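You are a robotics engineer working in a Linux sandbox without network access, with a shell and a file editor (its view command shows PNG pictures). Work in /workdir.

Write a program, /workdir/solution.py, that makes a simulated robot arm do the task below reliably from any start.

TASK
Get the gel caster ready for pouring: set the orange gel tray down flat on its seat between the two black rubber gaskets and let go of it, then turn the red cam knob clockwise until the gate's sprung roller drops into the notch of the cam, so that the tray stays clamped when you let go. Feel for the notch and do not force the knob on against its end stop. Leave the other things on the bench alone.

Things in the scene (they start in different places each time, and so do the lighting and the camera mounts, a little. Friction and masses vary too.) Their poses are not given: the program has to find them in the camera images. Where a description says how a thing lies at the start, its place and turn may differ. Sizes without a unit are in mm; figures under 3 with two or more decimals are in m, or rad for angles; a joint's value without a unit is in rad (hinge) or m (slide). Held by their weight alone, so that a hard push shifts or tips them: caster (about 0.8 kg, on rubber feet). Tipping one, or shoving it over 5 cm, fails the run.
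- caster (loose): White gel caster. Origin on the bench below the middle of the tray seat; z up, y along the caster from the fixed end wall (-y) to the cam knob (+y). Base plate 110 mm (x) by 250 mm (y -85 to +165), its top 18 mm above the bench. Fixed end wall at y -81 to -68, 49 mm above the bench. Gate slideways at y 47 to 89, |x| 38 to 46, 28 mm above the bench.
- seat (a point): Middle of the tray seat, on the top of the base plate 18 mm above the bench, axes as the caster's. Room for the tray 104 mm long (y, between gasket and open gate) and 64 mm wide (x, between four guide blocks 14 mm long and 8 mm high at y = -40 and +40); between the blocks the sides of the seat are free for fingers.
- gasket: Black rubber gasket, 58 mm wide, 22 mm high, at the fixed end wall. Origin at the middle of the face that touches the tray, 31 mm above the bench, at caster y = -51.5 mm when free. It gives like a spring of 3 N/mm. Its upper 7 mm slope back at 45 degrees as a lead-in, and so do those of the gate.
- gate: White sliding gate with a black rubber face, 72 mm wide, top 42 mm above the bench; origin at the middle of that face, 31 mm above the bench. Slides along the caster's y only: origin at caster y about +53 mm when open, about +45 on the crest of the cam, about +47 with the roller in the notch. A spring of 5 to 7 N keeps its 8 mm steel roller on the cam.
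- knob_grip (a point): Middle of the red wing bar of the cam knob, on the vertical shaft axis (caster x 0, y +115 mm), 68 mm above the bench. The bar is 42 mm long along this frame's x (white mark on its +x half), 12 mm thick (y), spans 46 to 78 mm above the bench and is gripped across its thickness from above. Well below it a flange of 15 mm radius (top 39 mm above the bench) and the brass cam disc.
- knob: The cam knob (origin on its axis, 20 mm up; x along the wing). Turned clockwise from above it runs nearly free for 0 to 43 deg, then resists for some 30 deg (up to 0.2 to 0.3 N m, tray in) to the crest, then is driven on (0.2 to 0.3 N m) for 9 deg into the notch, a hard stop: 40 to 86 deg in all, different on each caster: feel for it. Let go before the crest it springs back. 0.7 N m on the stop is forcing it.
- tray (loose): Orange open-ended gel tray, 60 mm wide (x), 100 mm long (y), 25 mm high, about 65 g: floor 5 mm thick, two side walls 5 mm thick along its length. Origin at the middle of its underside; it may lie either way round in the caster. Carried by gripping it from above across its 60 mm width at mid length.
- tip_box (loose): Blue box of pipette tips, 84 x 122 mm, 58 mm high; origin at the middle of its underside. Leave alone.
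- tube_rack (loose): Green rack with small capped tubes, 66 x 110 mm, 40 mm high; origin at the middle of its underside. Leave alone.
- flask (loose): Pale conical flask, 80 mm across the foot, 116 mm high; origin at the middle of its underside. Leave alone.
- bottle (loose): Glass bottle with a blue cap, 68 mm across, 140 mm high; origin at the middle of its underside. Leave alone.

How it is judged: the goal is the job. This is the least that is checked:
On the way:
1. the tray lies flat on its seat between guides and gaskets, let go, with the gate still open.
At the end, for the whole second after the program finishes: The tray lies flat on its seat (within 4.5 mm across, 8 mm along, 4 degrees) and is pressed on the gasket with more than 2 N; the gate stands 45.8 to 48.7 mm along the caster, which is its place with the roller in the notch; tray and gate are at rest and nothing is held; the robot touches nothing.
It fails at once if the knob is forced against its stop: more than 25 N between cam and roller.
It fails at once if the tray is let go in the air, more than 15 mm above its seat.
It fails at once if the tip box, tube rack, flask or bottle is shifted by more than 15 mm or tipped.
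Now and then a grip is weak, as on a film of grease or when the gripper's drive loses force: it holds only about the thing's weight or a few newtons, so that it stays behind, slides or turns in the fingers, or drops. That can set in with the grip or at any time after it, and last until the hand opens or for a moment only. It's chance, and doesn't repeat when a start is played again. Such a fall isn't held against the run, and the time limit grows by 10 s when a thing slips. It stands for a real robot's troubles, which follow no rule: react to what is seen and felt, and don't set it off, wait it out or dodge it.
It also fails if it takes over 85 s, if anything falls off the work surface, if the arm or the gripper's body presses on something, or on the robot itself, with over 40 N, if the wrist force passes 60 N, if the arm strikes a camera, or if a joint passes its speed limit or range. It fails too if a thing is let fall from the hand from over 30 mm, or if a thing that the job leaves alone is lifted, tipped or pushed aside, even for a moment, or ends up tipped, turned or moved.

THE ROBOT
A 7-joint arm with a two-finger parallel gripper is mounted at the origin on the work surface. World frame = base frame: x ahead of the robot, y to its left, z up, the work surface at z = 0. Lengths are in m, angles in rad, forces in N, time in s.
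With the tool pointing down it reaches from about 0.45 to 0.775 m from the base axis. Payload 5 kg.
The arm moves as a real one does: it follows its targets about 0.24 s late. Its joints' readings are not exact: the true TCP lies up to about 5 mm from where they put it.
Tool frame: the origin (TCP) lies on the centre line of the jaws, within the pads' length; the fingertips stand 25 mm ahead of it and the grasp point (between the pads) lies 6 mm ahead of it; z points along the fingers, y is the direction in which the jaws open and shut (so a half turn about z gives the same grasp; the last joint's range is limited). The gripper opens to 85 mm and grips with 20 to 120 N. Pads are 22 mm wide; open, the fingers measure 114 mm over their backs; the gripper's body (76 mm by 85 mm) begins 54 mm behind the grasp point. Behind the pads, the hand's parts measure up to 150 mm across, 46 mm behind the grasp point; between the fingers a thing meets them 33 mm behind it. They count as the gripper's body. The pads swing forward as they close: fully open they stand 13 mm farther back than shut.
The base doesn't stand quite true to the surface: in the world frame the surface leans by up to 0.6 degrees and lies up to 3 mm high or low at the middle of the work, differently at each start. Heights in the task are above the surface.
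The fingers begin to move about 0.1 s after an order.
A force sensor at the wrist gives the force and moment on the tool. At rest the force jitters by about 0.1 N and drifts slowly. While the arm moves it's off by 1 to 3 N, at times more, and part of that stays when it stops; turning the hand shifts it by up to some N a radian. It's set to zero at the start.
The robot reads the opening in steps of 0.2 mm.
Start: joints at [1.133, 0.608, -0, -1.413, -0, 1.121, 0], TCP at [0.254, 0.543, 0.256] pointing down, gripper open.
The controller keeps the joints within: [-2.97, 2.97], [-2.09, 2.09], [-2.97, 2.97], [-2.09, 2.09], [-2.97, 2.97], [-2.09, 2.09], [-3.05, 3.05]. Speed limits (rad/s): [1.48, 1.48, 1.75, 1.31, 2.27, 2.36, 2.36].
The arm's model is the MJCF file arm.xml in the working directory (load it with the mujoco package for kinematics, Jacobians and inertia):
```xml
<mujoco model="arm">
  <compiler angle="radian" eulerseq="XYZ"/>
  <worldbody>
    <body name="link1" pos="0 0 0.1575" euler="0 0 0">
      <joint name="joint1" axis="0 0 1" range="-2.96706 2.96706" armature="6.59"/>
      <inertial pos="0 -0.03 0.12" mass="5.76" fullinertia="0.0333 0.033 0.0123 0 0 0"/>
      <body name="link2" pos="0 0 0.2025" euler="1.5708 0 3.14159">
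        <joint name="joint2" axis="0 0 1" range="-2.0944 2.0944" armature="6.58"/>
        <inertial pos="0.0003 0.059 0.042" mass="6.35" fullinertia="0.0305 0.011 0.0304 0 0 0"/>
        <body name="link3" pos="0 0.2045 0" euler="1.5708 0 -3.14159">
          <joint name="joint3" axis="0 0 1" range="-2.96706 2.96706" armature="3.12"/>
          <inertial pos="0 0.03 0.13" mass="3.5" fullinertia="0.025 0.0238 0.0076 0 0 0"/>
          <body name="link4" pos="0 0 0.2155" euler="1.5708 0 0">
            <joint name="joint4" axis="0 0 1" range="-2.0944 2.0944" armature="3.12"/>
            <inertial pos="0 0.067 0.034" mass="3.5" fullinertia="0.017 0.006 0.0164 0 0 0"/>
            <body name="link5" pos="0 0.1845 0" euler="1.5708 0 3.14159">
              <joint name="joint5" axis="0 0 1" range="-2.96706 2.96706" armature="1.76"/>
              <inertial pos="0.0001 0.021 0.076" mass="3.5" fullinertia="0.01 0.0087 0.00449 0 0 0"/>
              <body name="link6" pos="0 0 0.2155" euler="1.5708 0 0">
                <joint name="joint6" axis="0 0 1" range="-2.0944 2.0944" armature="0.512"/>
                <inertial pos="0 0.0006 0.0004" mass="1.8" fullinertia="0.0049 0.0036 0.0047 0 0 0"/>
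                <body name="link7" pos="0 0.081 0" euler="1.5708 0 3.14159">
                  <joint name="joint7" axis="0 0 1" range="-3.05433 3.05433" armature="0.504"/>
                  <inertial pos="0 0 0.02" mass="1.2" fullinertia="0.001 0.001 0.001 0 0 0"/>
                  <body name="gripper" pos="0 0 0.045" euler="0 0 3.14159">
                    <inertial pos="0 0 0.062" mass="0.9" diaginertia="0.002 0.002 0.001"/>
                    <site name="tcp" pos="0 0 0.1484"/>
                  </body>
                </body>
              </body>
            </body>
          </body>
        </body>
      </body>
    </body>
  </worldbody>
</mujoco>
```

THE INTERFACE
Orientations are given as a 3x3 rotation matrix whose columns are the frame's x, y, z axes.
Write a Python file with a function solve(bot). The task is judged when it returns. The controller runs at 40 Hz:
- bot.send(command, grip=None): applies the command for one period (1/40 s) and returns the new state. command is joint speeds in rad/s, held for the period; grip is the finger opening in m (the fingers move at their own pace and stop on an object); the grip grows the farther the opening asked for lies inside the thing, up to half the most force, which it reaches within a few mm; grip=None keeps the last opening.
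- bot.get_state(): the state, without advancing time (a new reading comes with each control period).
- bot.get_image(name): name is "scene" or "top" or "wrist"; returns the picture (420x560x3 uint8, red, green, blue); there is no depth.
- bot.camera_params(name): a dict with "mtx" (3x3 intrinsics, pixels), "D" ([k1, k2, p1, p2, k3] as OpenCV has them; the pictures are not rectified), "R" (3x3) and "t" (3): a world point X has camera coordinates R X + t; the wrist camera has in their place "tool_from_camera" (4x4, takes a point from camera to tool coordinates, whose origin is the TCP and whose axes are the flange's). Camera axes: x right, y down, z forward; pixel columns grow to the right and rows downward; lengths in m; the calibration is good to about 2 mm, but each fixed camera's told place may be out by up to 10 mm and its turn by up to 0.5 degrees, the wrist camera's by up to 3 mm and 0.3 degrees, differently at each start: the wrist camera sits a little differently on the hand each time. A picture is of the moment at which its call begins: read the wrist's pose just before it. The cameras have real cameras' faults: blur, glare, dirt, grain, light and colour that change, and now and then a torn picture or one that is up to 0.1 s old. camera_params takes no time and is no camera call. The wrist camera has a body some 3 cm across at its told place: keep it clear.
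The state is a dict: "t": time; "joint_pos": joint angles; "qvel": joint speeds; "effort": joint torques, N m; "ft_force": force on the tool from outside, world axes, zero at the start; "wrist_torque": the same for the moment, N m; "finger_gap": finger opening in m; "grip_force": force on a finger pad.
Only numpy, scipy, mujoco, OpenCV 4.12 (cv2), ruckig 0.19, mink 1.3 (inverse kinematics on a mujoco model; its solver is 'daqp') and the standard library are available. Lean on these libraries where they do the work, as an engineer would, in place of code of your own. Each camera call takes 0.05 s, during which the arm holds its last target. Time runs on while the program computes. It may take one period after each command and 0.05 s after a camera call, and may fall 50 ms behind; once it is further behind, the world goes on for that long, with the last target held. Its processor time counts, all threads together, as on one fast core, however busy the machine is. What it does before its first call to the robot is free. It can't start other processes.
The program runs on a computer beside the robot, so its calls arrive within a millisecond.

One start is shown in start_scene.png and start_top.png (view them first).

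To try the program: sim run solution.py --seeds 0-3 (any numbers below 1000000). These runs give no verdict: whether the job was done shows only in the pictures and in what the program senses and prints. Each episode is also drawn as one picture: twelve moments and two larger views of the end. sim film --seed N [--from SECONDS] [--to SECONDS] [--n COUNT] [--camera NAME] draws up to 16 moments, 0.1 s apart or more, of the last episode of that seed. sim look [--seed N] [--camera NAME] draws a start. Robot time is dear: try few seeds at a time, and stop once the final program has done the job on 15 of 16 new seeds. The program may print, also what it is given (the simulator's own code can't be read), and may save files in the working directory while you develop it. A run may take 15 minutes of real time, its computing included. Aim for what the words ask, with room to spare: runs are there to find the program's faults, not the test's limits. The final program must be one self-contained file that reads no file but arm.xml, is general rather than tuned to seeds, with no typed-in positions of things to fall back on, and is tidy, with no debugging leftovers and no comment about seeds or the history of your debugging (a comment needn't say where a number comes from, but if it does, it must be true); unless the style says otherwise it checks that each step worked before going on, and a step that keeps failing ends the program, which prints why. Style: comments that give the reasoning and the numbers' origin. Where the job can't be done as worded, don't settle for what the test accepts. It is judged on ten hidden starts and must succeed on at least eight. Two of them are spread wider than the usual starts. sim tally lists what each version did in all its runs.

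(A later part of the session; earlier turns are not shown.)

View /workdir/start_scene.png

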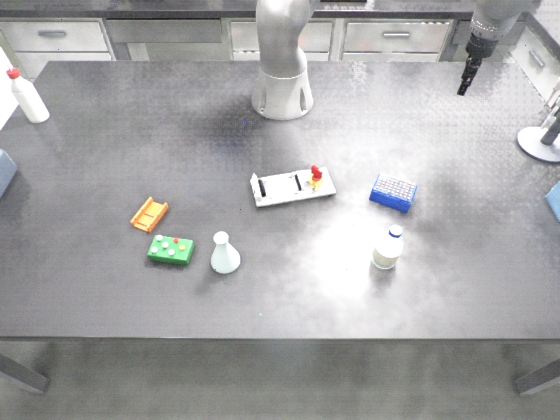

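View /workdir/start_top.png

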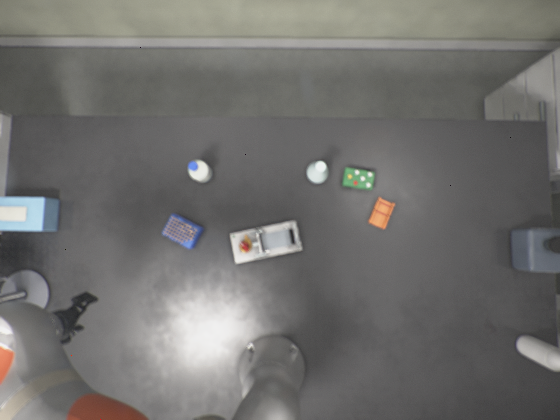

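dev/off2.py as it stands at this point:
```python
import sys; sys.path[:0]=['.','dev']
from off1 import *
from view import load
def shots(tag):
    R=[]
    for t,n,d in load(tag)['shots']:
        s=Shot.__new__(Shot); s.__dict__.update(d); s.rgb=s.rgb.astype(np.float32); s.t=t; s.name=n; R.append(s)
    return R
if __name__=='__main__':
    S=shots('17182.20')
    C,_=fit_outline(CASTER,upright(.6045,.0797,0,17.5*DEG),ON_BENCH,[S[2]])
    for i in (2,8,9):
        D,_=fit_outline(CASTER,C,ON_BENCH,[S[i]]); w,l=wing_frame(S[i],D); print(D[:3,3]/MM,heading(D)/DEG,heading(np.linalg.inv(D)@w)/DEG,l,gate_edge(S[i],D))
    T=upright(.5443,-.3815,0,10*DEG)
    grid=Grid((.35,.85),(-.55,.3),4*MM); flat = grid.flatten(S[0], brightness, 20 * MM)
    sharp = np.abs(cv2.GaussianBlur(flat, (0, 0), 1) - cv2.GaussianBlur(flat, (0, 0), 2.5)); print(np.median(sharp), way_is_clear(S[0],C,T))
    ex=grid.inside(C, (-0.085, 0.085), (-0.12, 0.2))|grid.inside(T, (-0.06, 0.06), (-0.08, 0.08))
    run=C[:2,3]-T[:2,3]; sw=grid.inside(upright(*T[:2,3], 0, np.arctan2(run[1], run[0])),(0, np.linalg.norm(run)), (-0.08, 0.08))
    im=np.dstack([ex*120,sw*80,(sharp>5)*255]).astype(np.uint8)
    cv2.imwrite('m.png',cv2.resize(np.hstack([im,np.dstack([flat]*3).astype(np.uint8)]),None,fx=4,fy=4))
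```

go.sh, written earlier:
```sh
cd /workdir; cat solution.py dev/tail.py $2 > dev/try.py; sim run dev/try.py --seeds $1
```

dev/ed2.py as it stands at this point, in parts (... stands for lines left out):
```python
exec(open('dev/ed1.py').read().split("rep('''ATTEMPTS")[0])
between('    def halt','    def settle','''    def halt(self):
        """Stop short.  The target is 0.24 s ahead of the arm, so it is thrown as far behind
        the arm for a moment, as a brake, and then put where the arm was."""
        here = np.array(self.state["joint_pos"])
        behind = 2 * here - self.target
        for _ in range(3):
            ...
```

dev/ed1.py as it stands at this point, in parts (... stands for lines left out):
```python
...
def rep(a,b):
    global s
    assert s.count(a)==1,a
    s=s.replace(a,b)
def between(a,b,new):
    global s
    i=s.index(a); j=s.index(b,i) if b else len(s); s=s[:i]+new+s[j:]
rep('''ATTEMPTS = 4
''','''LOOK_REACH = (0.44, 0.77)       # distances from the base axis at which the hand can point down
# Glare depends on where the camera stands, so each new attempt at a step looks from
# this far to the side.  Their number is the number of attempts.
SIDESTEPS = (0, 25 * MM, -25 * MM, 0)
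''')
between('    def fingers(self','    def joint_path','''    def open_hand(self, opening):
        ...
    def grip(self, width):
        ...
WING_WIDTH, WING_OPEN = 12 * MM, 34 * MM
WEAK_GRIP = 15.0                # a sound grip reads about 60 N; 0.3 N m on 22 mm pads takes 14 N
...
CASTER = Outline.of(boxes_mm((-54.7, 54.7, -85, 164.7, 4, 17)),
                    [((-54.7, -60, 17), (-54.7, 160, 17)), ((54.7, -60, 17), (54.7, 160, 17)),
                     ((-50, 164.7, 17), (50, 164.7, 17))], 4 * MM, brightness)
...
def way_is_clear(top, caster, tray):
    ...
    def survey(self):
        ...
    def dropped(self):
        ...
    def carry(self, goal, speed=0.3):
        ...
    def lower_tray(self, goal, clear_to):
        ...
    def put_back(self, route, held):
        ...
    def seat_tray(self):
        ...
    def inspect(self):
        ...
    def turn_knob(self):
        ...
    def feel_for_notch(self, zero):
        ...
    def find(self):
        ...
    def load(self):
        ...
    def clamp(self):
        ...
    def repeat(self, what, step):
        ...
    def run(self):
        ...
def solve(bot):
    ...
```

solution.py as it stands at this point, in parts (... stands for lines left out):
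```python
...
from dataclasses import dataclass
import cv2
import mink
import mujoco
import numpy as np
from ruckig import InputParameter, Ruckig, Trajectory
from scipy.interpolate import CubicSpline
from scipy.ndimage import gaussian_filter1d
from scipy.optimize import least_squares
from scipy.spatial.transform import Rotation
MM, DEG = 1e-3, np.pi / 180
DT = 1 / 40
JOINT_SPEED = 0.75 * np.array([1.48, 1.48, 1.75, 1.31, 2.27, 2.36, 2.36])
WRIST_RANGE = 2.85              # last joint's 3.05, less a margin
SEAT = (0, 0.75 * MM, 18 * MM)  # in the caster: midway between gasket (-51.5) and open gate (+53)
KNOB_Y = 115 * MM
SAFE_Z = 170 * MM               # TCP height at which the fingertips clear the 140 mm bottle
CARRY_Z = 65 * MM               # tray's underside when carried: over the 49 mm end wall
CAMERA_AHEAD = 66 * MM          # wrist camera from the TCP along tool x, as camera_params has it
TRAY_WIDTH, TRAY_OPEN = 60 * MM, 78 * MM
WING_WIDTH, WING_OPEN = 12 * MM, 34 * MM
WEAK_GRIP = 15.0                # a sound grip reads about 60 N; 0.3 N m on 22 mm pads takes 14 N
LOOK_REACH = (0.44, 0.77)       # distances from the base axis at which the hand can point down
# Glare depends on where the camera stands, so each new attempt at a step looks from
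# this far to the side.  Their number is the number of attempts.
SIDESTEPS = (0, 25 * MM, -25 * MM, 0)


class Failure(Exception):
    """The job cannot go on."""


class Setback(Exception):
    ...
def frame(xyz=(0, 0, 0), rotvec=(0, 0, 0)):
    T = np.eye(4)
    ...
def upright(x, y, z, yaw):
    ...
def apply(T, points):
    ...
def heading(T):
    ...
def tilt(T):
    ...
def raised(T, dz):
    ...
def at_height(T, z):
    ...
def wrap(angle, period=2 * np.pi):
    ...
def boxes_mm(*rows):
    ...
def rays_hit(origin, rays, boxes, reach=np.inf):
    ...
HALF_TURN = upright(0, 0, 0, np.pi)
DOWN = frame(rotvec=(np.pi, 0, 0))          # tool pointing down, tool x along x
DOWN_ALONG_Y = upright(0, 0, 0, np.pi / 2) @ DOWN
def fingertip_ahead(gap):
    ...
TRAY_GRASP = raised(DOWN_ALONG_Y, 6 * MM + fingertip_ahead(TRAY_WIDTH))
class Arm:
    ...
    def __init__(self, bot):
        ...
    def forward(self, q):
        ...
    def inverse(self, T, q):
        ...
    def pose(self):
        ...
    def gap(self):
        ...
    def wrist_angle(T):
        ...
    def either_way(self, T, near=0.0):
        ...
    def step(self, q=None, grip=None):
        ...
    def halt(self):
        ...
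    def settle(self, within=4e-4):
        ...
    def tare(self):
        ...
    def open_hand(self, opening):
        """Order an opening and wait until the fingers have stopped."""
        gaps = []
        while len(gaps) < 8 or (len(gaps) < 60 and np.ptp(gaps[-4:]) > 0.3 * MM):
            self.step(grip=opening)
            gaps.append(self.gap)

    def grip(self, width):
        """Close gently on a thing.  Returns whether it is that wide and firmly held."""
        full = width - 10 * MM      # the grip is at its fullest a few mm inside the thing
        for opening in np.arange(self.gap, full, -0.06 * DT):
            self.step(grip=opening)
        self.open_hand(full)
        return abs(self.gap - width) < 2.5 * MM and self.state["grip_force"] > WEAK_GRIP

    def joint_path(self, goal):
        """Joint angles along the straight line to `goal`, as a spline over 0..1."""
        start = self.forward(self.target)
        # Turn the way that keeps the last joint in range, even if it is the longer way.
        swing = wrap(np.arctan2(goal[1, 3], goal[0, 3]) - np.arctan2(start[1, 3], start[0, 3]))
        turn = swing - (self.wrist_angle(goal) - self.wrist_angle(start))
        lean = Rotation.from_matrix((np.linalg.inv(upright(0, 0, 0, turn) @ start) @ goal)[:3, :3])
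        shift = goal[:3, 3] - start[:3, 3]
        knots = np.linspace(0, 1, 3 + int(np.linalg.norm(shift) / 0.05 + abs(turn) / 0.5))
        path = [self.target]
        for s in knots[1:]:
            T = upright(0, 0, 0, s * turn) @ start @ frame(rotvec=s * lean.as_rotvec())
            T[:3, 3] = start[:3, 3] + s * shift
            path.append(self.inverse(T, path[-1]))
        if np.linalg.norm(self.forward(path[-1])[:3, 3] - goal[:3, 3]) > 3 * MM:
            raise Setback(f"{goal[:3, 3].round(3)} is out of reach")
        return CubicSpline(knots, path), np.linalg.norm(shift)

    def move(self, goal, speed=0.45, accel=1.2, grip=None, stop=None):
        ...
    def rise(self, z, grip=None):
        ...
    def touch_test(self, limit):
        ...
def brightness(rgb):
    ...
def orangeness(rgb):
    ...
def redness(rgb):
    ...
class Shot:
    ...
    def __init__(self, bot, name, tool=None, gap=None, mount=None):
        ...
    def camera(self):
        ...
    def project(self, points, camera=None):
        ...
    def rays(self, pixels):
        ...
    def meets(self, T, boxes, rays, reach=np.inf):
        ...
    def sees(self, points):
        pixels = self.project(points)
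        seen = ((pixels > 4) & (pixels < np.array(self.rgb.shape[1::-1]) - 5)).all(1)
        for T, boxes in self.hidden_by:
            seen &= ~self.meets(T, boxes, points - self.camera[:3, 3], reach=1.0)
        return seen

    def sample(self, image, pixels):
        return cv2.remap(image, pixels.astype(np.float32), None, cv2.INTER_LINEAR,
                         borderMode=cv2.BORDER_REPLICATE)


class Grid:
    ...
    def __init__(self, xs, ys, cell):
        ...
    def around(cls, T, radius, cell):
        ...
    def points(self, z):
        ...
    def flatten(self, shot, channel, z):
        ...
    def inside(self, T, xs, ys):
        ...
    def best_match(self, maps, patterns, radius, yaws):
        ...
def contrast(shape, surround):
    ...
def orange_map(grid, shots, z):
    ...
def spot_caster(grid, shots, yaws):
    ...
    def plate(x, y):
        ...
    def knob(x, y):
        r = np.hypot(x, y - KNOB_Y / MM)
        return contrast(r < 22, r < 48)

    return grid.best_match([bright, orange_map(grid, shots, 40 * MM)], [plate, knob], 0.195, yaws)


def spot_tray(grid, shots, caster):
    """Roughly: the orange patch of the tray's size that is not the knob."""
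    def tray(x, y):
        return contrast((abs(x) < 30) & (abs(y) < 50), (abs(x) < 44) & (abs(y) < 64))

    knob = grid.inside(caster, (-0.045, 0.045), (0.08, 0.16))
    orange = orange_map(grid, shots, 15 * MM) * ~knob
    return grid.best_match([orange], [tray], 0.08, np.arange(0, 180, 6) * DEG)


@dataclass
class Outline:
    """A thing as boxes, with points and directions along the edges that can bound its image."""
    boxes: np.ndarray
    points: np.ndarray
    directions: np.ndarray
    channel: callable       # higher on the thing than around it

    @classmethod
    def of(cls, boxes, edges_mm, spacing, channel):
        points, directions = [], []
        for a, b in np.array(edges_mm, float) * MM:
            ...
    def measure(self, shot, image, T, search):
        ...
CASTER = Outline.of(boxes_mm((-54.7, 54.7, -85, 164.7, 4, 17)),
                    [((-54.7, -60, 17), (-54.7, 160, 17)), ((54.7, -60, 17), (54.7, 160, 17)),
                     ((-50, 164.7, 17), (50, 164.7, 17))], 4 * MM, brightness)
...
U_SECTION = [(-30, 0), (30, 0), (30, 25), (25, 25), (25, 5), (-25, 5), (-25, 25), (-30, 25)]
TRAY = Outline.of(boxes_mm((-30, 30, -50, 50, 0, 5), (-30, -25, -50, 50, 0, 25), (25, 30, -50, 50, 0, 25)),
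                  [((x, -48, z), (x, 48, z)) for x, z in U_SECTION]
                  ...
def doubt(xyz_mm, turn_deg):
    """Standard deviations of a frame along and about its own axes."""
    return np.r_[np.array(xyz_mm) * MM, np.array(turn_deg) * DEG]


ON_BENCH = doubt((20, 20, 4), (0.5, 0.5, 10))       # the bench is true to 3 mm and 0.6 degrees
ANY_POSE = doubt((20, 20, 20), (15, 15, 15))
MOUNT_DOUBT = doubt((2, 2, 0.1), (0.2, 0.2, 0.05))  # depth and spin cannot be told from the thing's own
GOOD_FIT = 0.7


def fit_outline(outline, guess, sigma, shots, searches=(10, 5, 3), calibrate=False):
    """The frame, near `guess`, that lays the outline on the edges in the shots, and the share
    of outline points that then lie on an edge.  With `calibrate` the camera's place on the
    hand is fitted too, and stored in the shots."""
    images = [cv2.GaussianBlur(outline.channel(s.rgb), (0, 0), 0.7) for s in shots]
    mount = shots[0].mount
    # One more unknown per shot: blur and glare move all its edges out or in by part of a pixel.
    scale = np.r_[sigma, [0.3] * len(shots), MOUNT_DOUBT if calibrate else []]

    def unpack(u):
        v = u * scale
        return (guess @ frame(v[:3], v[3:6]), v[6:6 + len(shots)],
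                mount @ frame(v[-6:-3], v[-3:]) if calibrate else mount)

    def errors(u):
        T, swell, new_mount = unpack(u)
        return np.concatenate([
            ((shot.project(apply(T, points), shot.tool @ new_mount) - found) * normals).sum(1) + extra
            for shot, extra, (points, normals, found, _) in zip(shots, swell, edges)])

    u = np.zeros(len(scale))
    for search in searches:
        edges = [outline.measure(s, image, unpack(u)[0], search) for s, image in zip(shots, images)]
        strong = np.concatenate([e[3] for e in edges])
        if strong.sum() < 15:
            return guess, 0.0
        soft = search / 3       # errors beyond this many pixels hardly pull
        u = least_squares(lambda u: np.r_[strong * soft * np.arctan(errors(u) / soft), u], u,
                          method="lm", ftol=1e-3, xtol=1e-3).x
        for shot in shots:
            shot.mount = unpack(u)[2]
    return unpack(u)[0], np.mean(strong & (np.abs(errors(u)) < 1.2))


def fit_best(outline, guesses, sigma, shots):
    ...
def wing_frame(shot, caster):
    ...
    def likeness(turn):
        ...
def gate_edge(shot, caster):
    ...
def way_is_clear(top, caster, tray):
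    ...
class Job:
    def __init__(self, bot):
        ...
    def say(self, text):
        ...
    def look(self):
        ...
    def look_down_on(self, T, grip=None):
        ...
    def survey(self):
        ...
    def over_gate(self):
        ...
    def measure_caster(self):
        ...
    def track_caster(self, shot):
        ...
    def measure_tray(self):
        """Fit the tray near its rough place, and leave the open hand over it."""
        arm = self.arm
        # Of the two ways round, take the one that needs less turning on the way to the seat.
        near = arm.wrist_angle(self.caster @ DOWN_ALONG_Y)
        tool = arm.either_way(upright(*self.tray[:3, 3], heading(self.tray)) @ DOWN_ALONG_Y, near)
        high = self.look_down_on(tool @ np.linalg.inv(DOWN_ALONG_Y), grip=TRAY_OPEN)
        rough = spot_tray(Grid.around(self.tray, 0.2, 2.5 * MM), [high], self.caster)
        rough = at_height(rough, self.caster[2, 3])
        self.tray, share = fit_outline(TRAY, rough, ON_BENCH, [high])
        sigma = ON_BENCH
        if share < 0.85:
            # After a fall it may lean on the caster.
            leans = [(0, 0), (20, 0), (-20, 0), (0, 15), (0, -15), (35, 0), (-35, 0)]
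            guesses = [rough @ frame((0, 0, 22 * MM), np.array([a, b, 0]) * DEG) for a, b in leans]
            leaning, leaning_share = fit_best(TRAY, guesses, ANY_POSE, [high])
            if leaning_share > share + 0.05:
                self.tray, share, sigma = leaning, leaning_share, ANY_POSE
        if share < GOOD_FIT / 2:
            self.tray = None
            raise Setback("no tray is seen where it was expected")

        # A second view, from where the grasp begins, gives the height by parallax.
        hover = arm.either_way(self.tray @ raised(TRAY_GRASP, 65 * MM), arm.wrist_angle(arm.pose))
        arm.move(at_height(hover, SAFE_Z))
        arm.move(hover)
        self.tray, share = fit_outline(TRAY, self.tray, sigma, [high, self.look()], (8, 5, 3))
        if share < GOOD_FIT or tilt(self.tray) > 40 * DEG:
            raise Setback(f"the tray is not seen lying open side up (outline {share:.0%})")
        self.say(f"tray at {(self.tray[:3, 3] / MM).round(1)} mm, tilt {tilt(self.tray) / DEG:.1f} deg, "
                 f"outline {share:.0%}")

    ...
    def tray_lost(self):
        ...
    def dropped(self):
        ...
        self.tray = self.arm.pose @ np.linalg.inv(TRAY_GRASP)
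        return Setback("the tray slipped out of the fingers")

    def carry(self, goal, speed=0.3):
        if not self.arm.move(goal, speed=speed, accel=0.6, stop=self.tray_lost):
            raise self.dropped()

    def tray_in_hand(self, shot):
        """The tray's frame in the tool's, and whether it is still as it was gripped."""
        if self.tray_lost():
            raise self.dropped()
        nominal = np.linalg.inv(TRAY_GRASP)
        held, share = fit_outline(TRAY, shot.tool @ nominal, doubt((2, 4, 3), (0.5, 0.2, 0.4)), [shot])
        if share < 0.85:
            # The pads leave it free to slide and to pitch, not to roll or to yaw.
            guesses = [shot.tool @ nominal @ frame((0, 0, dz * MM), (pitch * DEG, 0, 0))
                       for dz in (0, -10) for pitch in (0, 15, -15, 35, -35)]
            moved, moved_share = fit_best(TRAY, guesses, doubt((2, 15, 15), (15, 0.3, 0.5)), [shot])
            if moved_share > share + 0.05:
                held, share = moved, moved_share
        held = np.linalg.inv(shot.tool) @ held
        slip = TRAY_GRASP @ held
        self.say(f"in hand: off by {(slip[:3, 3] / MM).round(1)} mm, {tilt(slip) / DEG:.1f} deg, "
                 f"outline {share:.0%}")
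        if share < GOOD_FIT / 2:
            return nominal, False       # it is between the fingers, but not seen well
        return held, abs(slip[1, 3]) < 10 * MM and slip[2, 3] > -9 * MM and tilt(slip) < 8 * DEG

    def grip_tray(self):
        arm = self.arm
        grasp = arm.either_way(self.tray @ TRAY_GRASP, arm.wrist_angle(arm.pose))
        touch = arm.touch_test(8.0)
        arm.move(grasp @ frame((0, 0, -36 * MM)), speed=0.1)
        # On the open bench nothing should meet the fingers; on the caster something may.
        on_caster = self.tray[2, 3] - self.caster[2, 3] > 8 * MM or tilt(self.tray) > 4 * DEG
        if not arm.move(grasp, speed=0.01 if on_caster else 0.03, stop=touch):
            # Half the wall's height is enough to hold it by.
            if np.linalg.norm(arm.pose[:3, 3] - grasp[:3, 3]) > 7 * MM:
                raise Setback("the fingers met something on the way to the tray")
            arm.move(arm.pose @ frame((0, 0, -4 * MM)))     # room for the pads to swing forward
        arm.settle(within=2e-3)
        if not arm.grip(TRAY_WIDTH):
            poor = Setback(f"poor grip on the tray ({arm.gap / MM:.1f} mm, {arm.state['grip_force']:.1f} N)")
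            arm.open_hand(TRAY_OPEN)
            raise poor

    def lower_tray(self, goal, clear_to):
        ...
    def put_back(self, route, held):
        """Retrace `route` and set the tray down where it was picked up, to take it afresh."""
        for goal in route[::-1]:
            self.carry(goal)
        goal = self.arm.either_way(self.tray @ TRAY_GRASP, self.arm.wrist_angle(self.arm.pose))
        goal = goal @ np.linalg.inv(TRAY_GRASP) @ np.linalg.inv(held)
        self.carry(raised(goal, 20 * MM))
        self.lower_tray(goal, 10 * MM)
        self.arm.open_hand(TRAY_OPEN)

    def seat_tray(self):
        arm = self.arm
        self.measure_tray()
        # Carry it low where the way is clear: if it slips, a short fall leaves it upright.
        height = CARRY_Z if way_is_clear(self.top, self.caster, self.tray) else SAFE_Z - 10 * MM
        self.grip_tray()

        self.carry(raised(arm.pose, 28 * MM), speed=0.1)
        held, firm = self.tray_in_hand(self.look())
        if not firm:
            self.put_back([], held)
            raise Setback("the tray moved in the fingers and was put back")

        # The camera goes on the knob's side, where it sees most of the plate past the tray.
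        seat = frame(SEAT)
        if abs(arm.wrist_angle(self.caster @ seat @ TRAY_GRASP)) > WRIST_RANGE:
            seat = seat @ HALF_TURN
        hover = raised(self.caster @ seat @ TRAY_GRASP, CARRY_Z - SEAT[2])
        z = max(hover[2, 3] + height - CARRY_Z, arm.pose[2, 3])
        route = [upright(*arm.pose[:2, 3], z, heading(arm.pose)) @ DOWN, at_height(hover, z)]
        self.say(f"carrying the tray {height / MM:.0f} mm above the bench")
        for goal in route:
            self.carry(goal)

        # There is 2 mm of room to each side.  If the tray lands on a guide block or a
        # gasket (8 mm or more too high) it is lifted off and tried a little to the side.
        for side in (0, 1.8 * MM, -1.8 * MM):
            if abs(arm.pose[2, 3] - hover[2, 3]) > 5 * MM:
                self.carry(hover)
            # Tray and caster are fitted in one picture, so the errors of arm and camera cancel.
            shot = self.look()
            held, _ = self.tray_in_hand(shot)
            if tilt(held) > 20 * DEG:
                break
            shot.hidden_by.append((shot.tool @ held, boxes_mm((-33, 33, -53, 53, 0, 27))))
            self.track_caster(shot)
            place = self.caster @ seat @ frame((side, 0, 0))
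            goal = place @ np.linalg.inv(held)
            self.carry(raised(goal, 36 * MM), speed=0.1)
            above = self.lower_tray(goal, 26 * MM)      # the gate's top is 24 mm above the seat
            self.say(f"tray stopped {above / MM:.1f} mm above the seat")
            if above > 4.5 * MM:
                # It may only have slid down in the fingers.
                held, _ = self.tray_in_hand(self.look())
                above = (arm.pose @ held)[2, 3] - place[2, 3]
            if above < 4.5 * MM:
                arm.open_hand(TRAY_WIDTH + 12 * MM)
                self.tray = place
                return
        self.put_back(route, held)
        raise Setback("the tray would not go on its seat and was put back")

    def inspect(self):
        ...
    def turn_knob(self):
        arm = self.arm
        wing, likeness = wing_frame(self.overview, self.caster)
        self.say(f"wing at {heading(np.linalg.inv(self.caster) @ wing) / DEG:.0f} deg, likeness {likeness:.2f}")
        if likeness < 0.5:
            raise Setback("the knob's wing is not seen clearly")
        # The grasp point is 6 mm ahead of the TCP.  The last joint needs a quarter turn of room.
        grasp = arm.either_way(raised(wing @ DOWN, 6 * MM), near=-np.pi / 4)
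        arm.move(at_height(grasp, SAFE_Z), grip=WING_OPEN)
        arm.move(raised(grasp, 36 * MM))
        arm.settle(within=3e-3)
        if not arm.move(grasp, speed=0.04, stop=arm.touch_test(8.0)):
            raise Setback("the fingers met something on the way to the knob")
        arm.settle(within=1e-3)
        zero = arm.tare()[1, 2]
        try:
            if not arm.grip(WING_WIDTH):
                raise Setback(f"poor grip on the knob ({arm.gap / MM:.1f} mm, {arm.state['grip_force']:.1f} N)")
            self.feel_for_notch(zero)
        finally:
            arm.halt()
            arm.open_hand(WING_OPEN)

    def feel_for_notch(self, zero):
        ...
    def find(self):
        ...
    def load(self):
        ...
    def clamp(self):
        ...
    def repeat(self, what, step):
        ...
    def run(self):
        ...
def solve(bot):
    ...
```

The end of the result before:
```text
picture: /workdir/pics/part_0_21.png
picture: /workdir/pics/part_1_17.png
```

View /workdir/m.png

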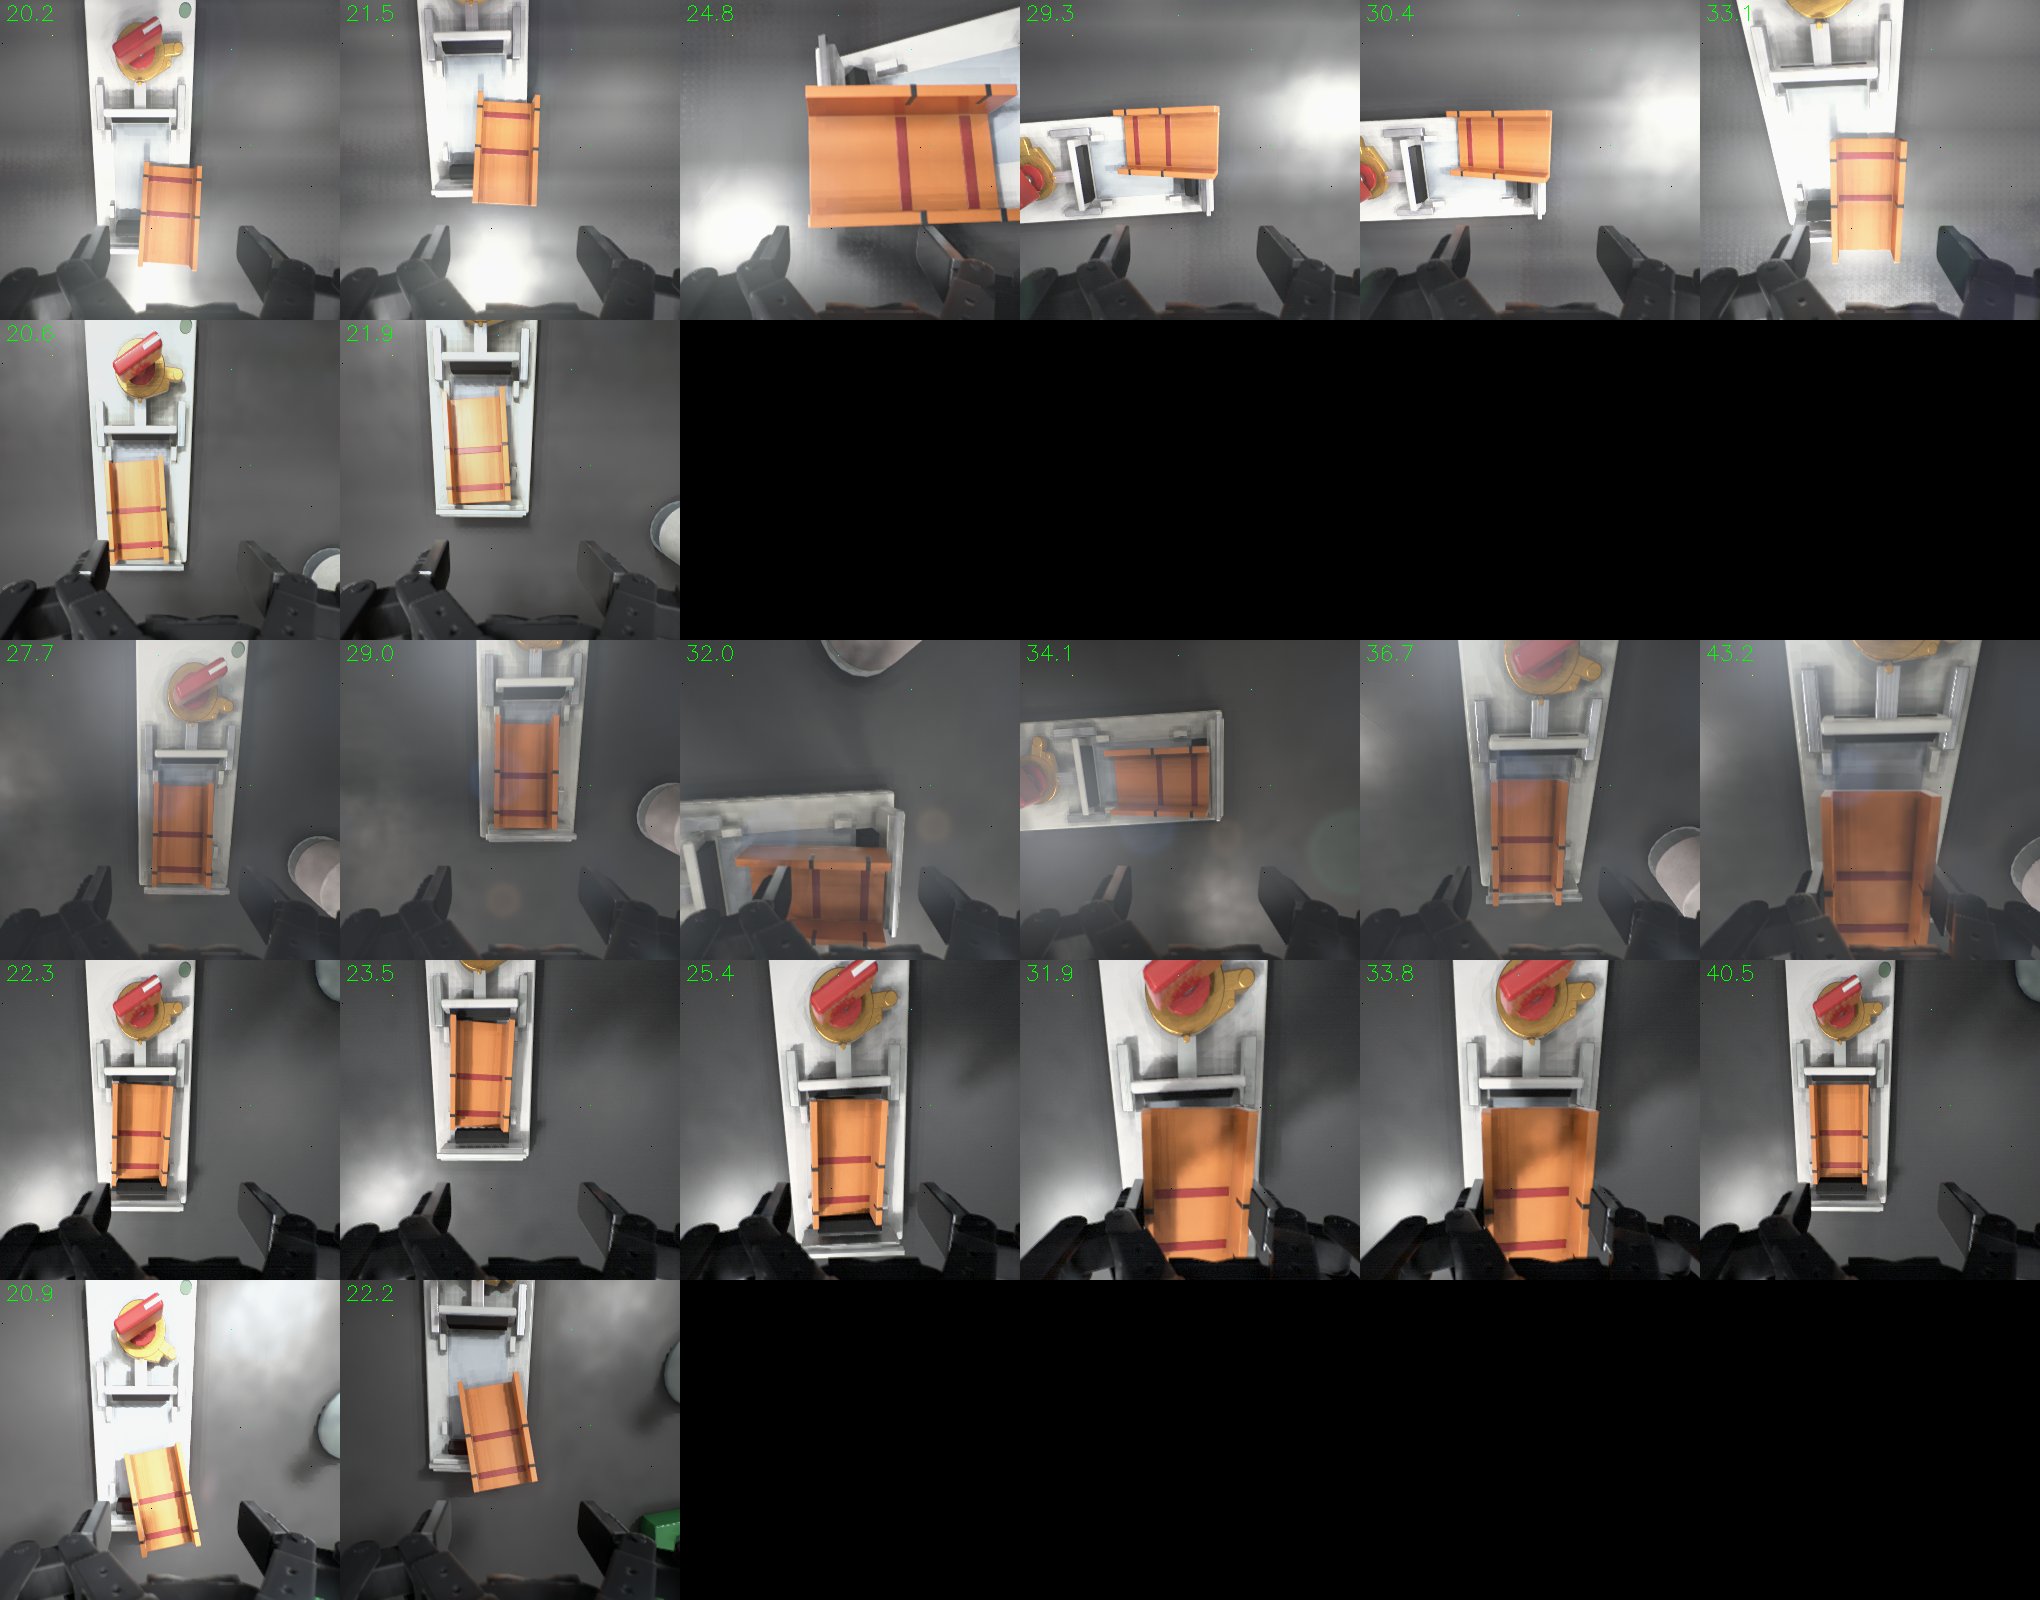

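```bash
cd /workdir; cat > dev/ed3.py <<'E'
exec(open('dev/ed1.py').read().split("rep('''ATTEMPTS")[0])
between('def spot_tray','@dataclass','''def spot_tray(grid, shots, caster):
    """Roughly: the largest orange patch that is not the knob.  Its shape gives the turn."""
    not_knob = ~grid.inside(caster, (-0.045, 0.045), (0.08, 0.16))
    spot = grid.best_match([orange_map(grid, shots, 15 * MM) * not_knob],
                           [lambda x, y: contrast(np.hypot(x, y) < 38, np.hypot(x, y) < 78)], 0.08, [0])
    # The shape is taken from the picture that shows it most vividly.
    core = grid.inside(spot, (-0.025, 0.025), (-0.025, 0.025))
    orange = max((grid.flatten(s, orangeness, 15 * MM) for s in shots), key=lambda m: np.median(m[core]))
    _, labels = cv2.connectedComponents(np.uint8((orange > 0.4 * np.median(orange[core])) & not_knob))
    patch = labels == np.bincount(labels[core], weights=labels[core] > 0).argmax()
    patch &= grid.inside(spot, (-0.1, 0.1), (-0.1, 0.1))
    points = np.c_[grid.x[patch], grid.y[patch]]
    across = np.linalg.eigh(np.cov(points.T, bias=True))[1][:, 0]
    return upright(*points.mean(0), caster[2, 3], np.arctan2(across[1], across[0]))


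''')
rep('GOOD_FIT = 0.7\n','GOOD_FIT = 0.75     # share of an outline on edges; true fits gave 85% or more, false ones up to 70%\n')
rep('SIDESTEPS = (0, 25 * MM, -25 * MM, 0)','SIDESTEPS = (0, 25 * MM, -25 * MM, 0, 25 * MM)')
between('''        rough = spot_tray(Grid.around(self.tray''','''        self.say(f"tray at''','''        rough = spot_tray(Grid.around(self.tray, 0.25, 2.5 * MM), [high], self.caster)
        tray, share = fit_outline(TRAY, rough, ON_BENCH, [high])
        shots, sigma = [high], ON_BENCH
        if share < 0.85 or tray[2, 3] > self.caster[2, 3] + 10 * MM:
            # After a fall it may lean on the caster, which takes two views to make out.
            along = arm.either_way(rough @ DOWN_ALONG_Y, arm.wrist_angle(arm.pose))
            shots.append(self.look_down_on(along @ frame((0.06, 0, 0)) @ np.linalg.inv(DOWN_ALONG_Y)))
            guesses = [rough @ frame((0, 0, z * MM), (pitch * DEG, roll * DEG, 0)) for z, pitch, roll in (
                (0, 0, 0), (22, 0, 0), (35, 18, 0), (35, -18, 0), (15, 0, 18), (15, 0, -18),
                (22, 30, 0), (22, -30, 0), (48, 0, 0))]
            sigma = ANY_POSE
            tray, share = fit_best(TRAY, guesses, sigma, shots)

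        # The hand comes down only on a good fit.  The view from there sharpens the height.
        if share > GOOD_FIT and tilt(tray) < 40 * DEG:
            hover = arm.either_way(tray @ raised(TRAY_GRASP, 65 * MM), arm.wrist_angle(arm.pose))
            arm.move(at_height(hover, SAFE_Z))
            arm.move(hover)
            tray, share = fit_outline(TRAY, tray, sigma, shots + [self.look()], (8, 5, 3))
        if share < GOOD_FIT or tilt(tray) > 40 * DEG:
            self.tray = rough if share > GOOD_FIT / 2 else None
            raise Setback(f"no tray is seen lying open side up (outline {share:.0%})")
        self.tray = tray
''')
between('    def tray_in_hand','    def grip_tray','''    def tray_in_hand(self, shot, before):
        """The tray's frame in the tool's, and whether it still sits as it did `before`."""
        if self.tray_lost():
            raise self.dropped()
        # The pads leave it free to slide and to pitch, but hardly to roll or to yaw.
        expected = shot.tool @ before
        tray, share = fit_outline(TRAY, expected, doubt((2, 4, 3), (0.5, 0.2, 0.4)), [shot])
        if share < 0.85:
            guesses = [expected @ frame((0, 0, dz * MM), (pitch * DEG, 0, 0))
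                       for dz in (0, -10) for pitch in (0, 15, -15, 35, -35)]
            moved, moved_share = fit_best(TRAY, guesses, doubt((2, 15, 15), (15, 0.3, 0.5)), [shot])
            if moved_share > share + 0.05:
                tray, share = moved, moved_share
        slip = np.linalg.inv(expected) @ tray
        self.say(f"tray moved in the hand by {(slip[:3, 3] / MM).round(1)} mm, {tilt(slip) / DEG:.1f} deg, "
                 f"outline {share:.0%}")
        if share < GOOD_FIT / 2:
            return before, False        # it is between the fingers, but not seen well
        steady = np.linalg.norm(slip[:3, 3]) < 7 * MM and tilt(slip) < 10 * DEG
        return np.linalg.inv(shot.tool) @ tray, steady

''')
rep('''    def grip_tray(self):
''','''    def grip_tray(self):
        """Grip the tray from where measure_tray left the hand.  Returns its frame in the tool's."""
''')
rep('''        if not arm.grip(TRAY_WIDTH):
            poor = Setback(f"poor grip on the tray ({arm.gap / MM:.1f} mm, {arm.state['grip_force']:.1f} N)")
            arm.open_hand(TRAY_OPEN)
            raise poor
''','''        arm.grip(TRAY_WIDTH)
        return np.linalg.inv(arm.pose) @ grasp @ np.linalg.inv(TRAY_GRASP)
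''')
between('    def grip(self','    def joint_path','''    def grip(self, width):
        """Close gently on a thing of this width.  A poor grip is opened and tried once more."""
        opening = self.gap
        full = width - 10 * MM      # the grip is at its fullest a few mm inside the thing
        for _ in range(2):
            for order in np.arange(opening, full, -0.06 * DT):
                self.step(grip=order)
            self.set_fingers(full)
            gap, force = self.gap, self.state["grip_force"]
            if abs(gap - width) < 2.5 * MM and force > WEAK_GRIP:
                return
            self.set_fingers(opening)
        raise Setback(f"poor grip ({gap / MM:.1f} mm, {force:.1f} N)")

''')
s=s.replace('open_hand','set_fingers')
rep('''            if not arm.grip(WING_WIDTH):
                raise Setback(f"poor grip on the knob ({arm.gap / MM:.1f} mm, {arm.state['grip_force']:.1f} N)")
''','''            arm.grip(WING_WIDTH)
''')
rep('''        self.grip_tray()

''','''        held = self.grip_tray()

''')
rep('''held, firm = self.tray_in_hand(self.look())
        if not firm:''','''held, steady = self.tray_in_hand(self.look(), held)
        if not steady:''')
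rep('self.tray_in_hand(shot)','self.tray_in_hand(shot, held)')
rep('held, _ = self.tray_in_hand(self.look())','held, _ = self.tray_in_hand(self.look(), held)')
rep('''        self.carry(raised(goal, 20 * MM))
        self.lower_tray(goal, 10 * MM)
''','''        self.carry(raised(goal, 26 * MM))
        self.lower_tray(goal, 18 * MM)      # it may go on sliding, by the pads' length at most
''')
open('solution.py','w').write(s)
E
python3 dev/ed3.py; python3 - <<'E'
import sys; sys.path[:0]=['.','dev']
from off2 import *
for f in sorted(glob.glob('data/r_*')):
  tag=f[7:-4]
  try: S=shots(tag)
  except Exception as e: continue
  g=Grid((0.2, 0.9), (-0.64, 0.64), 5 * MM)
  C=spot_caster(g,S[:2],np.arange(0,360,6)*DEG); T=spot_tray(g,S[:2],C)
  C,_=fit_outline(CASTER,spot_caster(Grid.around(C,.2,.0025),[S[2]],heading(C)+np.arange(-16,17,2)*DEG),ON_BENCH,[S[2]])
  R=spot_tray(Grid.around(T,.25,.0025),[S[4]],C); D,sh=fit_outline(TRAY,R,ON_BENCH,[S[4]])
  print(tag,(T-D)[:3,3]/MM,round(wrap(heading(T)-heading(D),np.pi)/DEG),(R-D)[:3,3]/MM,round(wrap(heading(R)-heading(D),np.pi)/DEG),sh)
  idx={'17575_191':19,'17575_142':19,'17575_397':27,'17620_328':20,'17634_871':19}.get(tag)
  if idx:
    a,b=[s for s in S if s.t>idx][:2]; t0=time.process_time()
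    rough=spot_tray(Grid.around(C,.25,.0025),[b],C); D,sh=fit_outline(TRAY,rough,ON_BENCH,[b]); print('     bench fit',D[:3,3]/MM,sh)
    guesses = [rough @ frame((0, 0, z * MM), (pitch * DEG, roll * DEG, 0)) for z, pitch, roll in ((0, 0, 0), (22, 0, 0), (35, 18, 0), (35, -18, 0), (15, 0, 18), (15, 0, -18),(22, 30, 0), (22, -30, 0), (48, 0, 0))]
    D,sh=fit_best(TRAY,guesses,ANY_POSE,[b,a]); print('     any',D[:3,3]/MM,tilt(D)/DEG,sh,time.process_time()-t0)
E
```

```text
17182.20 [ 5.64  7.92 -4.82] -2 [ 1.09  0.36 -3.31] 1 1.0
17393.80 [ 0.34 10.63 -7.54] -2 [ 0.37 -0.38 -4.87] -1 1.0
17393.81 [ 5.11 10.48 -3.49] 4 [-0.55 -0.77 -1.15] 0 1.0
17455.68 [ 0.58 13.33 -5.31] 0 [-0.8   0.17 -3.32] 0 1.0
17456.25 [15.94  7.19  9.09] 4 [-1.88 -1.8  10.62] 13 0.8518518518518519
17575_142 [-10.85  14.18  -4.99] 0 [1.82 0.1  0.16] 0 1.0
     bench fit [531.21 230.34   5.15] 0.0
     any [531.93 235.25  42.24] 22.008246010330172 0.9726027397260274 0.16785338099999958
17575_191 [-5.52 -3.58 -7.82] -1 [ 0.88 -0.98 -3.47] 0 1.0
     bench fit [482.95  80.2   32.54] 0.6962962962962963
     any [483.53  82.57  39.6 ] 18.814110976936615 1.0 0.0957612499999998
17575_397 [11.12 15.65 -5.46] -3 [ 1.99 -1.24 -0.15] 3 1.0
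     bench fit [606.75 -24.53  28.96] 0.7050359712230215
     any [606.48 -22.76  36.06] 14.398492304146885 1.0 0.08510179399999984
17575_54 [ 1.1  11.12 -1.98] -3 [ 0.84  0.66 -0.25] -2 1.0
17620_328 [-0.9  -8.35 -4.86] 2 [-0.01  0.26 -2.58] 0 1.0
     bench fit [556.34 263.53   2.27] 0.0
     any [548.66 268.24  40.81] 21.55723666645601 0.9402985074626866 0.20393479400000114
17634_871 [-4.58  1.98 -7.79] 1 [-0.48 -0.1  -3.39] 0 1.0
     bench fit [536.95 -98.87  34.46] 0.5895522388059702
     any [535.68 -95.85  43.02] 19.98959423972993 1.0 0.09604943799999965
```

```bash
cd /workdir; cat > dev/ed4.py <<'E'
exec(open('dev/ed1.py').read().split("rep('''ATTEMPTS")[0])
rep('''        return cv2.remap(image, pixels.astype(np.float32), None, cv2.INTER_LINEAR,
                         borderMode=cv2.BORDER_REPLICATE)
''','''        """The image's values at these pixels; zero outside the picture."""
        return cv2.remap(image, pixels.astype(np.float32), None, cv2.INTER_LINEAR)
''')
rep('''        seen = ((pixels > 4) & (pixels < np.array(self.rgb.shape[1::-1]) - 5)).all(1)
''','''        seen = ((pixels > 10) & (pixels < np.array(self.rgb.shape[1::-1]) - 11)).all(1)
''')
rep('''    return unpack(u)[0], np.mean(strong & (np.abs(errors(u)) < 1.2))
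''','''    # A frame that shows only a scrap of the outline must not pass for a good fit.
    return unpack(u)[0], np.sum(strong & (np.abs(errors(u)) < 1.2)) / max(len(strong), 45 * len(shots))
''')
open('solution.py','w').write(s)
E
python3 dev/ed4.py; cat > dev/off3.py <<'E'
import sys; sys.path[:0]=['.','dev']
from off2 import *
for f in sorted(glob.glob('data/r_*')):
  tag=f[7:-4]
  try: S=shots(tag)
  except Exception as e: continue
  g=Grid((0.2, 0.9), (-0.64, 0.64), 5 * MM)
  C=spot_caster(g,S[:2],np.arange(0,360,6)*DEG); T=spot_tray(g,S[:2],C)
  C0=spot_caster(Grid.around(C@frame((0,.057,0)),.2,.0025),[S[2]],heading(C)+np.arange(-16,17,2)*DEG)
  C1,s1=fit_outline(CASTER,C0,ON_BENCH,[S[2]])
  R=spot_tray(Grid.around(T,.25,.0025),[S[4]],C1); D,sh=fit_outline(TRAY,R,ON_BENCH,[S[4]])
  print(tag,(C-C1)[:2,3]/MM,(C0-C1)[:2,3]/MM,round(s1,2),(T-D)[:2,3]/MM,round(wrap(heading(T)-heading(D),np.pi)/DEG),(R-D)[:3,3]/MM,round(wrap(heading(R)-heading(D),np.pi)/DEG),round(sh,2),way_is_clear(S[0],C1,D)); C=C1
  idx={'17575_191':19,'17575_142':19,'17575_397':27,'17620_328':20,'17634_871':19}.get(tag)
  if idx:
    a,b=[s for s in S if s.t>idx][:2]; t0=time.process_time()
    rough=spot_tray(Grid.around(C,.25,.0025),[b],C); D,sh=fit_outline(TRAY,rough,ON_BENCH,[b]); print('     bench fit',D[:3,3]/MM,sh)
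    guesses = [rough @ frame((0, 0, z * MM), (pitch * DEG, roll * DEG, 0)) for z, pitch, roll in ((0, 0, 0), (22, 0, 0), (35, 18, 0), (35, -18, 0), (15, 0, 18), (15, 0, -18),(22, 30, 0), (22, -30, 0), (48, 0, 0))]
    D,sh=fit_best(TRAY,guesses,ANY_POSE,[b,a]); print('     any',D[:3,3]/MM,tilt(D)/DEG,sh,time.process_time()-t0)
E
python3 dev/off3.py
sed -i 's/^DS=.*/DS=[.25,.11,.07,.04,.2]/' dev/drop.py; sh dev/go.sh 16-17 dev/drop.py;  sh dev/go.sh 21-22 dev/drop.py
```

```text
17182.20 [-4.43 10.44] [ 0.46 -0.35] 1.0 [5.64 7.91] -2 [ 1.09  0.35 -3.26] 1 1.0 True
17393.80 [2.71 3.67] [-0.44 -0.58] 1.0 [ 0.34 10.63] -2 [ 0.38 -0.39 -4.88] -1 1.0 False
17393.81 [-0.09  5.98] [-0.74 -3.27] 1.0 [ 5.1  10.48] 4 [-0.56 -0.77 -1.13] 0 1.0 True
17455.68 [-8.22  8.62] [-0.08 -0.62] 1.0 [ 0.58 13.33] 0 [-0.8   0.17 -3.33] 0 1.0 True
17456.25 [2.42 5.  ] [ 0.03 -3.29] 1.0 [15.95  7.2 ] 4 [-1.87 -1.8  10.61] 13 0.85 True
17575_142 [-12.72   7.16] [ 0.73 -3.66] 1.0 [-10.85  14.18] 0 [1.82 0.1  0.16] 0 1.0 True
     bench fit [493.75  11.36  15.66] 0.582089552238806
     any [492.23  11.01  36.47] 14.11143338511089 1.0 0.10705715500000057
17575_191 [-2.99 -0.51] [0.46 3.68] 1.0 [-5.52 -3.58] -1 [ 0.88 -0.97 -3.47] 0 1.0 True
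     bench fit [483.05  80.14  32.25] 0.6814814814814815
     any [483.52  82.56  39.6 ] 18.81699052829877 1.0 0.08847417000000046
17575_397 [ -5.78 -14.08] [-0.67  0.13] 0.94 [11.12 15.65] -3 [ 1.99 -1.24 -0.2 ] 3 1.0 True
     bench fit [606.75 -24.52  28.93] 0.697841726618705
     any [606.48 -22.76  36.06] 14.402305743292906 1.0 0.08886890999999952
17575_54 [2.87 6.11] [0.49 0.32] 1.0 [ 1.1  11.12] -3 [ 0.84  0.65 -0.28] -2 1.0 True
17620_328 [5.39 0.23] [ 1.93 -0.58] 1.0 [-0.91 -8.36] 2 [-0.02  0.26 -2.55] 0 1.0 True
     bench fit [549.79  60.77  22.41] 0.9253731343283582
     any [547.22  60.85  26.28] 7.655452984192913 1.0 0.08968549499999945
17634_871 [ 1.41 11.45] [1.52 0.66] 1.0 [-4.58  1.98] 1 [-0.48 -0.1  -3.39] 0 1.0 True
     bench fit [536.95 -98.87  34.41] 0.5895522388059702
     any [535.68 -95.84  43.04] 19.99578274532783 1.0 0.06094385499999966
seed 16: ran (58.88 s, 0.66 s of it while the program computed)
  peaks (forces smoothed over 0.04 s; joint_speed as a share of its limit): {'wrist_N': 12.14, 'joint_speed': 0.71}
  printed:
    log 17827_191
    drop at 0.11
      6.3 s  caster at [457.9 125.3   5.8] mm, outline 100%
     11.6 s  tray at [ 601.5 -210.2    7.4] mm, tilt 0.4 deg, outline 91%
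     15.7 s  tray moved in the hand by [-0.3  0.6  0.3] mm, 0.0 deg, outline 100%
     15.7 s  carrying the tray 65 mm above the bench
    DROP 18.225
     18.8 s  seating the tray: the tray slipped out of the fingers
     20.3 s  tray off its seat by [-4.3  8. ] mm, highest corner -4.0 mm, outline 46%
     24.8 s  tray at [483.2  86.6  38.5] mm, tilt 17.8 deg, outline 98%
     31.3 s  tray moved in the hand by [-0.3  0.2  0.9] mm, 0.0 deg, outline 83%
     31.3 s  carrying the tray 65 mm above the bench
     33.8 s  tray moved in the hand by [ 0.   0.2 -0.4] mm, 0.1 deg, outline 81%
     39.8 s  tray stopped -0.3 mm above the seat
     41.8 s  tray off its seat by [-0.3  0.3] mm, highest corner 1.4 mm, outline 99%
     41.8 s  wing at 32 deg, likeness 0.85
     53.5 s  over the crest at 77 deg, in the notch at 85 deg; torque 0.19, -0.25, -0.06 N m
     57.4 s  tray off its seat by [ 0.3 -3.4] mm, highest corner -0.1 mm, outline 100%
     57.4 s  gate closed by 6.0 mm
     57.4 s  the tray is clamped
seed 17: ran (57.5 s, 0.55 s of it while the program computed)
  peaks (forces smoothed over 0.04 s; joint_speed as a share of its limit): {'wrist_N': 21.83, 'joint_speed': 0.71}
  printed:
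    log 17828_142
    drop at 0.07
      6.5 s  caster at [497.7  27.7   5.8] mm, outline 100%
     12.1 s  tray at [ 461.1 -153.6    4.5] mm, tilt 0.3 deg, outline 100%
     16.3 s  tray moved in the hand by [-0.4  0.8  0.9] mm, 0.0 deg, outline 100%
     16.3 s  carrying the tray 65 mm above the bench
    DROP 18.3583
     18.9 s  seating the tray: the tray slipped out of the fingers
     20.5 s  tray off its seat by [-5.3  6.4] mm, highest corner 13.0 mm, outline 57%
     25.1 s  tray at [492.4  10.5  34.4] mm, tilt 14.4 deg, outline 82%
     31.7 s  tray moved in the hand by [-0.2  0.6  2. ] mm, 0.1 deg, outline 90%
     31.7 s  carrying the tray 65 mm above the bench
     33.9 s  tray moved in the hand by [0.1 0.6 0.1] mm, 0.2 deg, outline 88%
     39.5 s  tray stopped 0.6 mm above the seat
     41.6 s  tray off its seat by [ 0.  -0.5] mm, highest corner 2.1 mm, outline 100%
     41.6 s  wing at 35 deg, likeness 0.76
     52.4 s  over the crest at 65 deg, in the notch at 73 deg; torque 0.35, -0.07, 0.11 N m
     56.0 s  tray off its seat by [ 0.1 -3.4] mm, highest corner 1.4 mm, outline 100%
     56.0 s  gate closed by 5.8 mm
     56.0 s  the tray is clamped
seed 16 drawn, picture: /workdir/pics/film_20_16.png
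seed 17 drawn, picture: /workdir/pics/film_20_17.png
2 run
seed 21: ran (57.54 s, 0.24 s of it while the program computed)
  peaks (forces smoothed over 0.04 s; joint_speed as a share of its limit): {'wrist_N': 13.64, 'joint_speed': 0.71}
  printed:
    log 17920_871
    drop at 0.11
      6.6 s  caster at [528.5 -46.5   5.7] mm, outline 100%
     12.6 s  tray at [ 550.  -315.2    7.7] mm, tilt 0.1 deg, outline 100%
     16.8 s  tray moved in the hand by [-0.2  0.2  0.3] mm, 0.0 deg, outline 98%
     16.8 s  carrying the tray 65 mm above the bench
    DROP 18.9917
     19.5 s  seating the tray: the tray slipped out of the fingers
     21.1 s  tray off its seat by [2.5 6.3] mm, highest corner 10.8 mm, outline 40%
     25.5 s  tray at [535.7 -95.7  41.7] mm, tilt 19.9 deg, outline 99%
     32.1 s  tray moved in the hand by [-0.2  1.1  2.2] mm, 0.0 deg, outline 92%
     32.1 s  carrying the tray 65 mm above the bench
     34.6 s  tray moved in the hand by [ 0.1  0.1 -0.4] mm, 0.2 deg, outline 100%
     41.4 s  tray stopped -3.9 mm above the seat
     43.5 s  tray off its seat by [ 0.1 -0.3] mm, highest corner 1.2 mm, outline 100%
     43.5 s  wing at 32 deg, likeness 0.81
     52.6 s  over the crest at 38 deg, in the notch at 47 deg; torque 0.26, -0.16, 0.02 N m
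     56.1 s  tray off its seat by [ 0.2 -3.3] mm, highest corner 1.2 mm, outline 100%
     56.1 s  gate closed by 5.5 mm
     56.1 s  the tray is clamped
seed 22: ran (50.05 s, 0.12 s of it while the program computed)
  peaks (forces smoothed over 0.04 s; joint_speed as a share of its limit): {'wrist_N': 13.66, 'joint_speed': 0.71}
  printed:
    log 17919_375
    drop at 0.25
      6.2 s  caster at [614.1  46.1  -0. ] mm, outline 100%
     10.8 s  tray at [ 522.3 -347.     2.3] mm, tilt 0.3 deg, outline 100%
     15.0 s  tray moved in the hand by [-0.  -0.1  0.1] mm, 0.0 deg, outline 100%
     15.0 s  carrying the tray 65 mm above the bench
    DROP 17.125
     17.7 s  seating the tray: the tray slipped out of the fingers
     21.5 s  tray at [ 578.5 -130.2    1.5] mm, tilt 0.5 deg, outline 100%
     25.6 s  tray moved in the hand by [ 0.1  0.  -0.6] mm, 0.0 deg, outline 100%
     25.6 s  carrying the tray 65 mm above the bench
     28.5 s  tray moved in the hand by [ 0.2 -0.3 -0.3] mm, 0.1 deg, outline 100%
     34.1 s  tray stopped 0.8 mm above the seat
     36.2 s  tray off its seat by [-0.3 -0. ] mm, highest corner 1.5 mm, outline 100%
     36.2 s  wing at 33 deg, likeness 0.82
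     45.1 s  over the crest at 39 deg, in the notch at 47 deg; torque 0.29, -0.12, 0.06 N m
     48.6 s  tray off its seat by [ 0.1 -3.4] mm, highest corner 0.4 mm, outline 100%
     48.6 s  gate closed by 5.3 mm
     48.6 s  the tray is clamped
seed 21 drawn, picture: /workdir/pics/film_22_21.png
seed 22 drawn, picture: /workdir/pics/film_22_22.png
2 run
```

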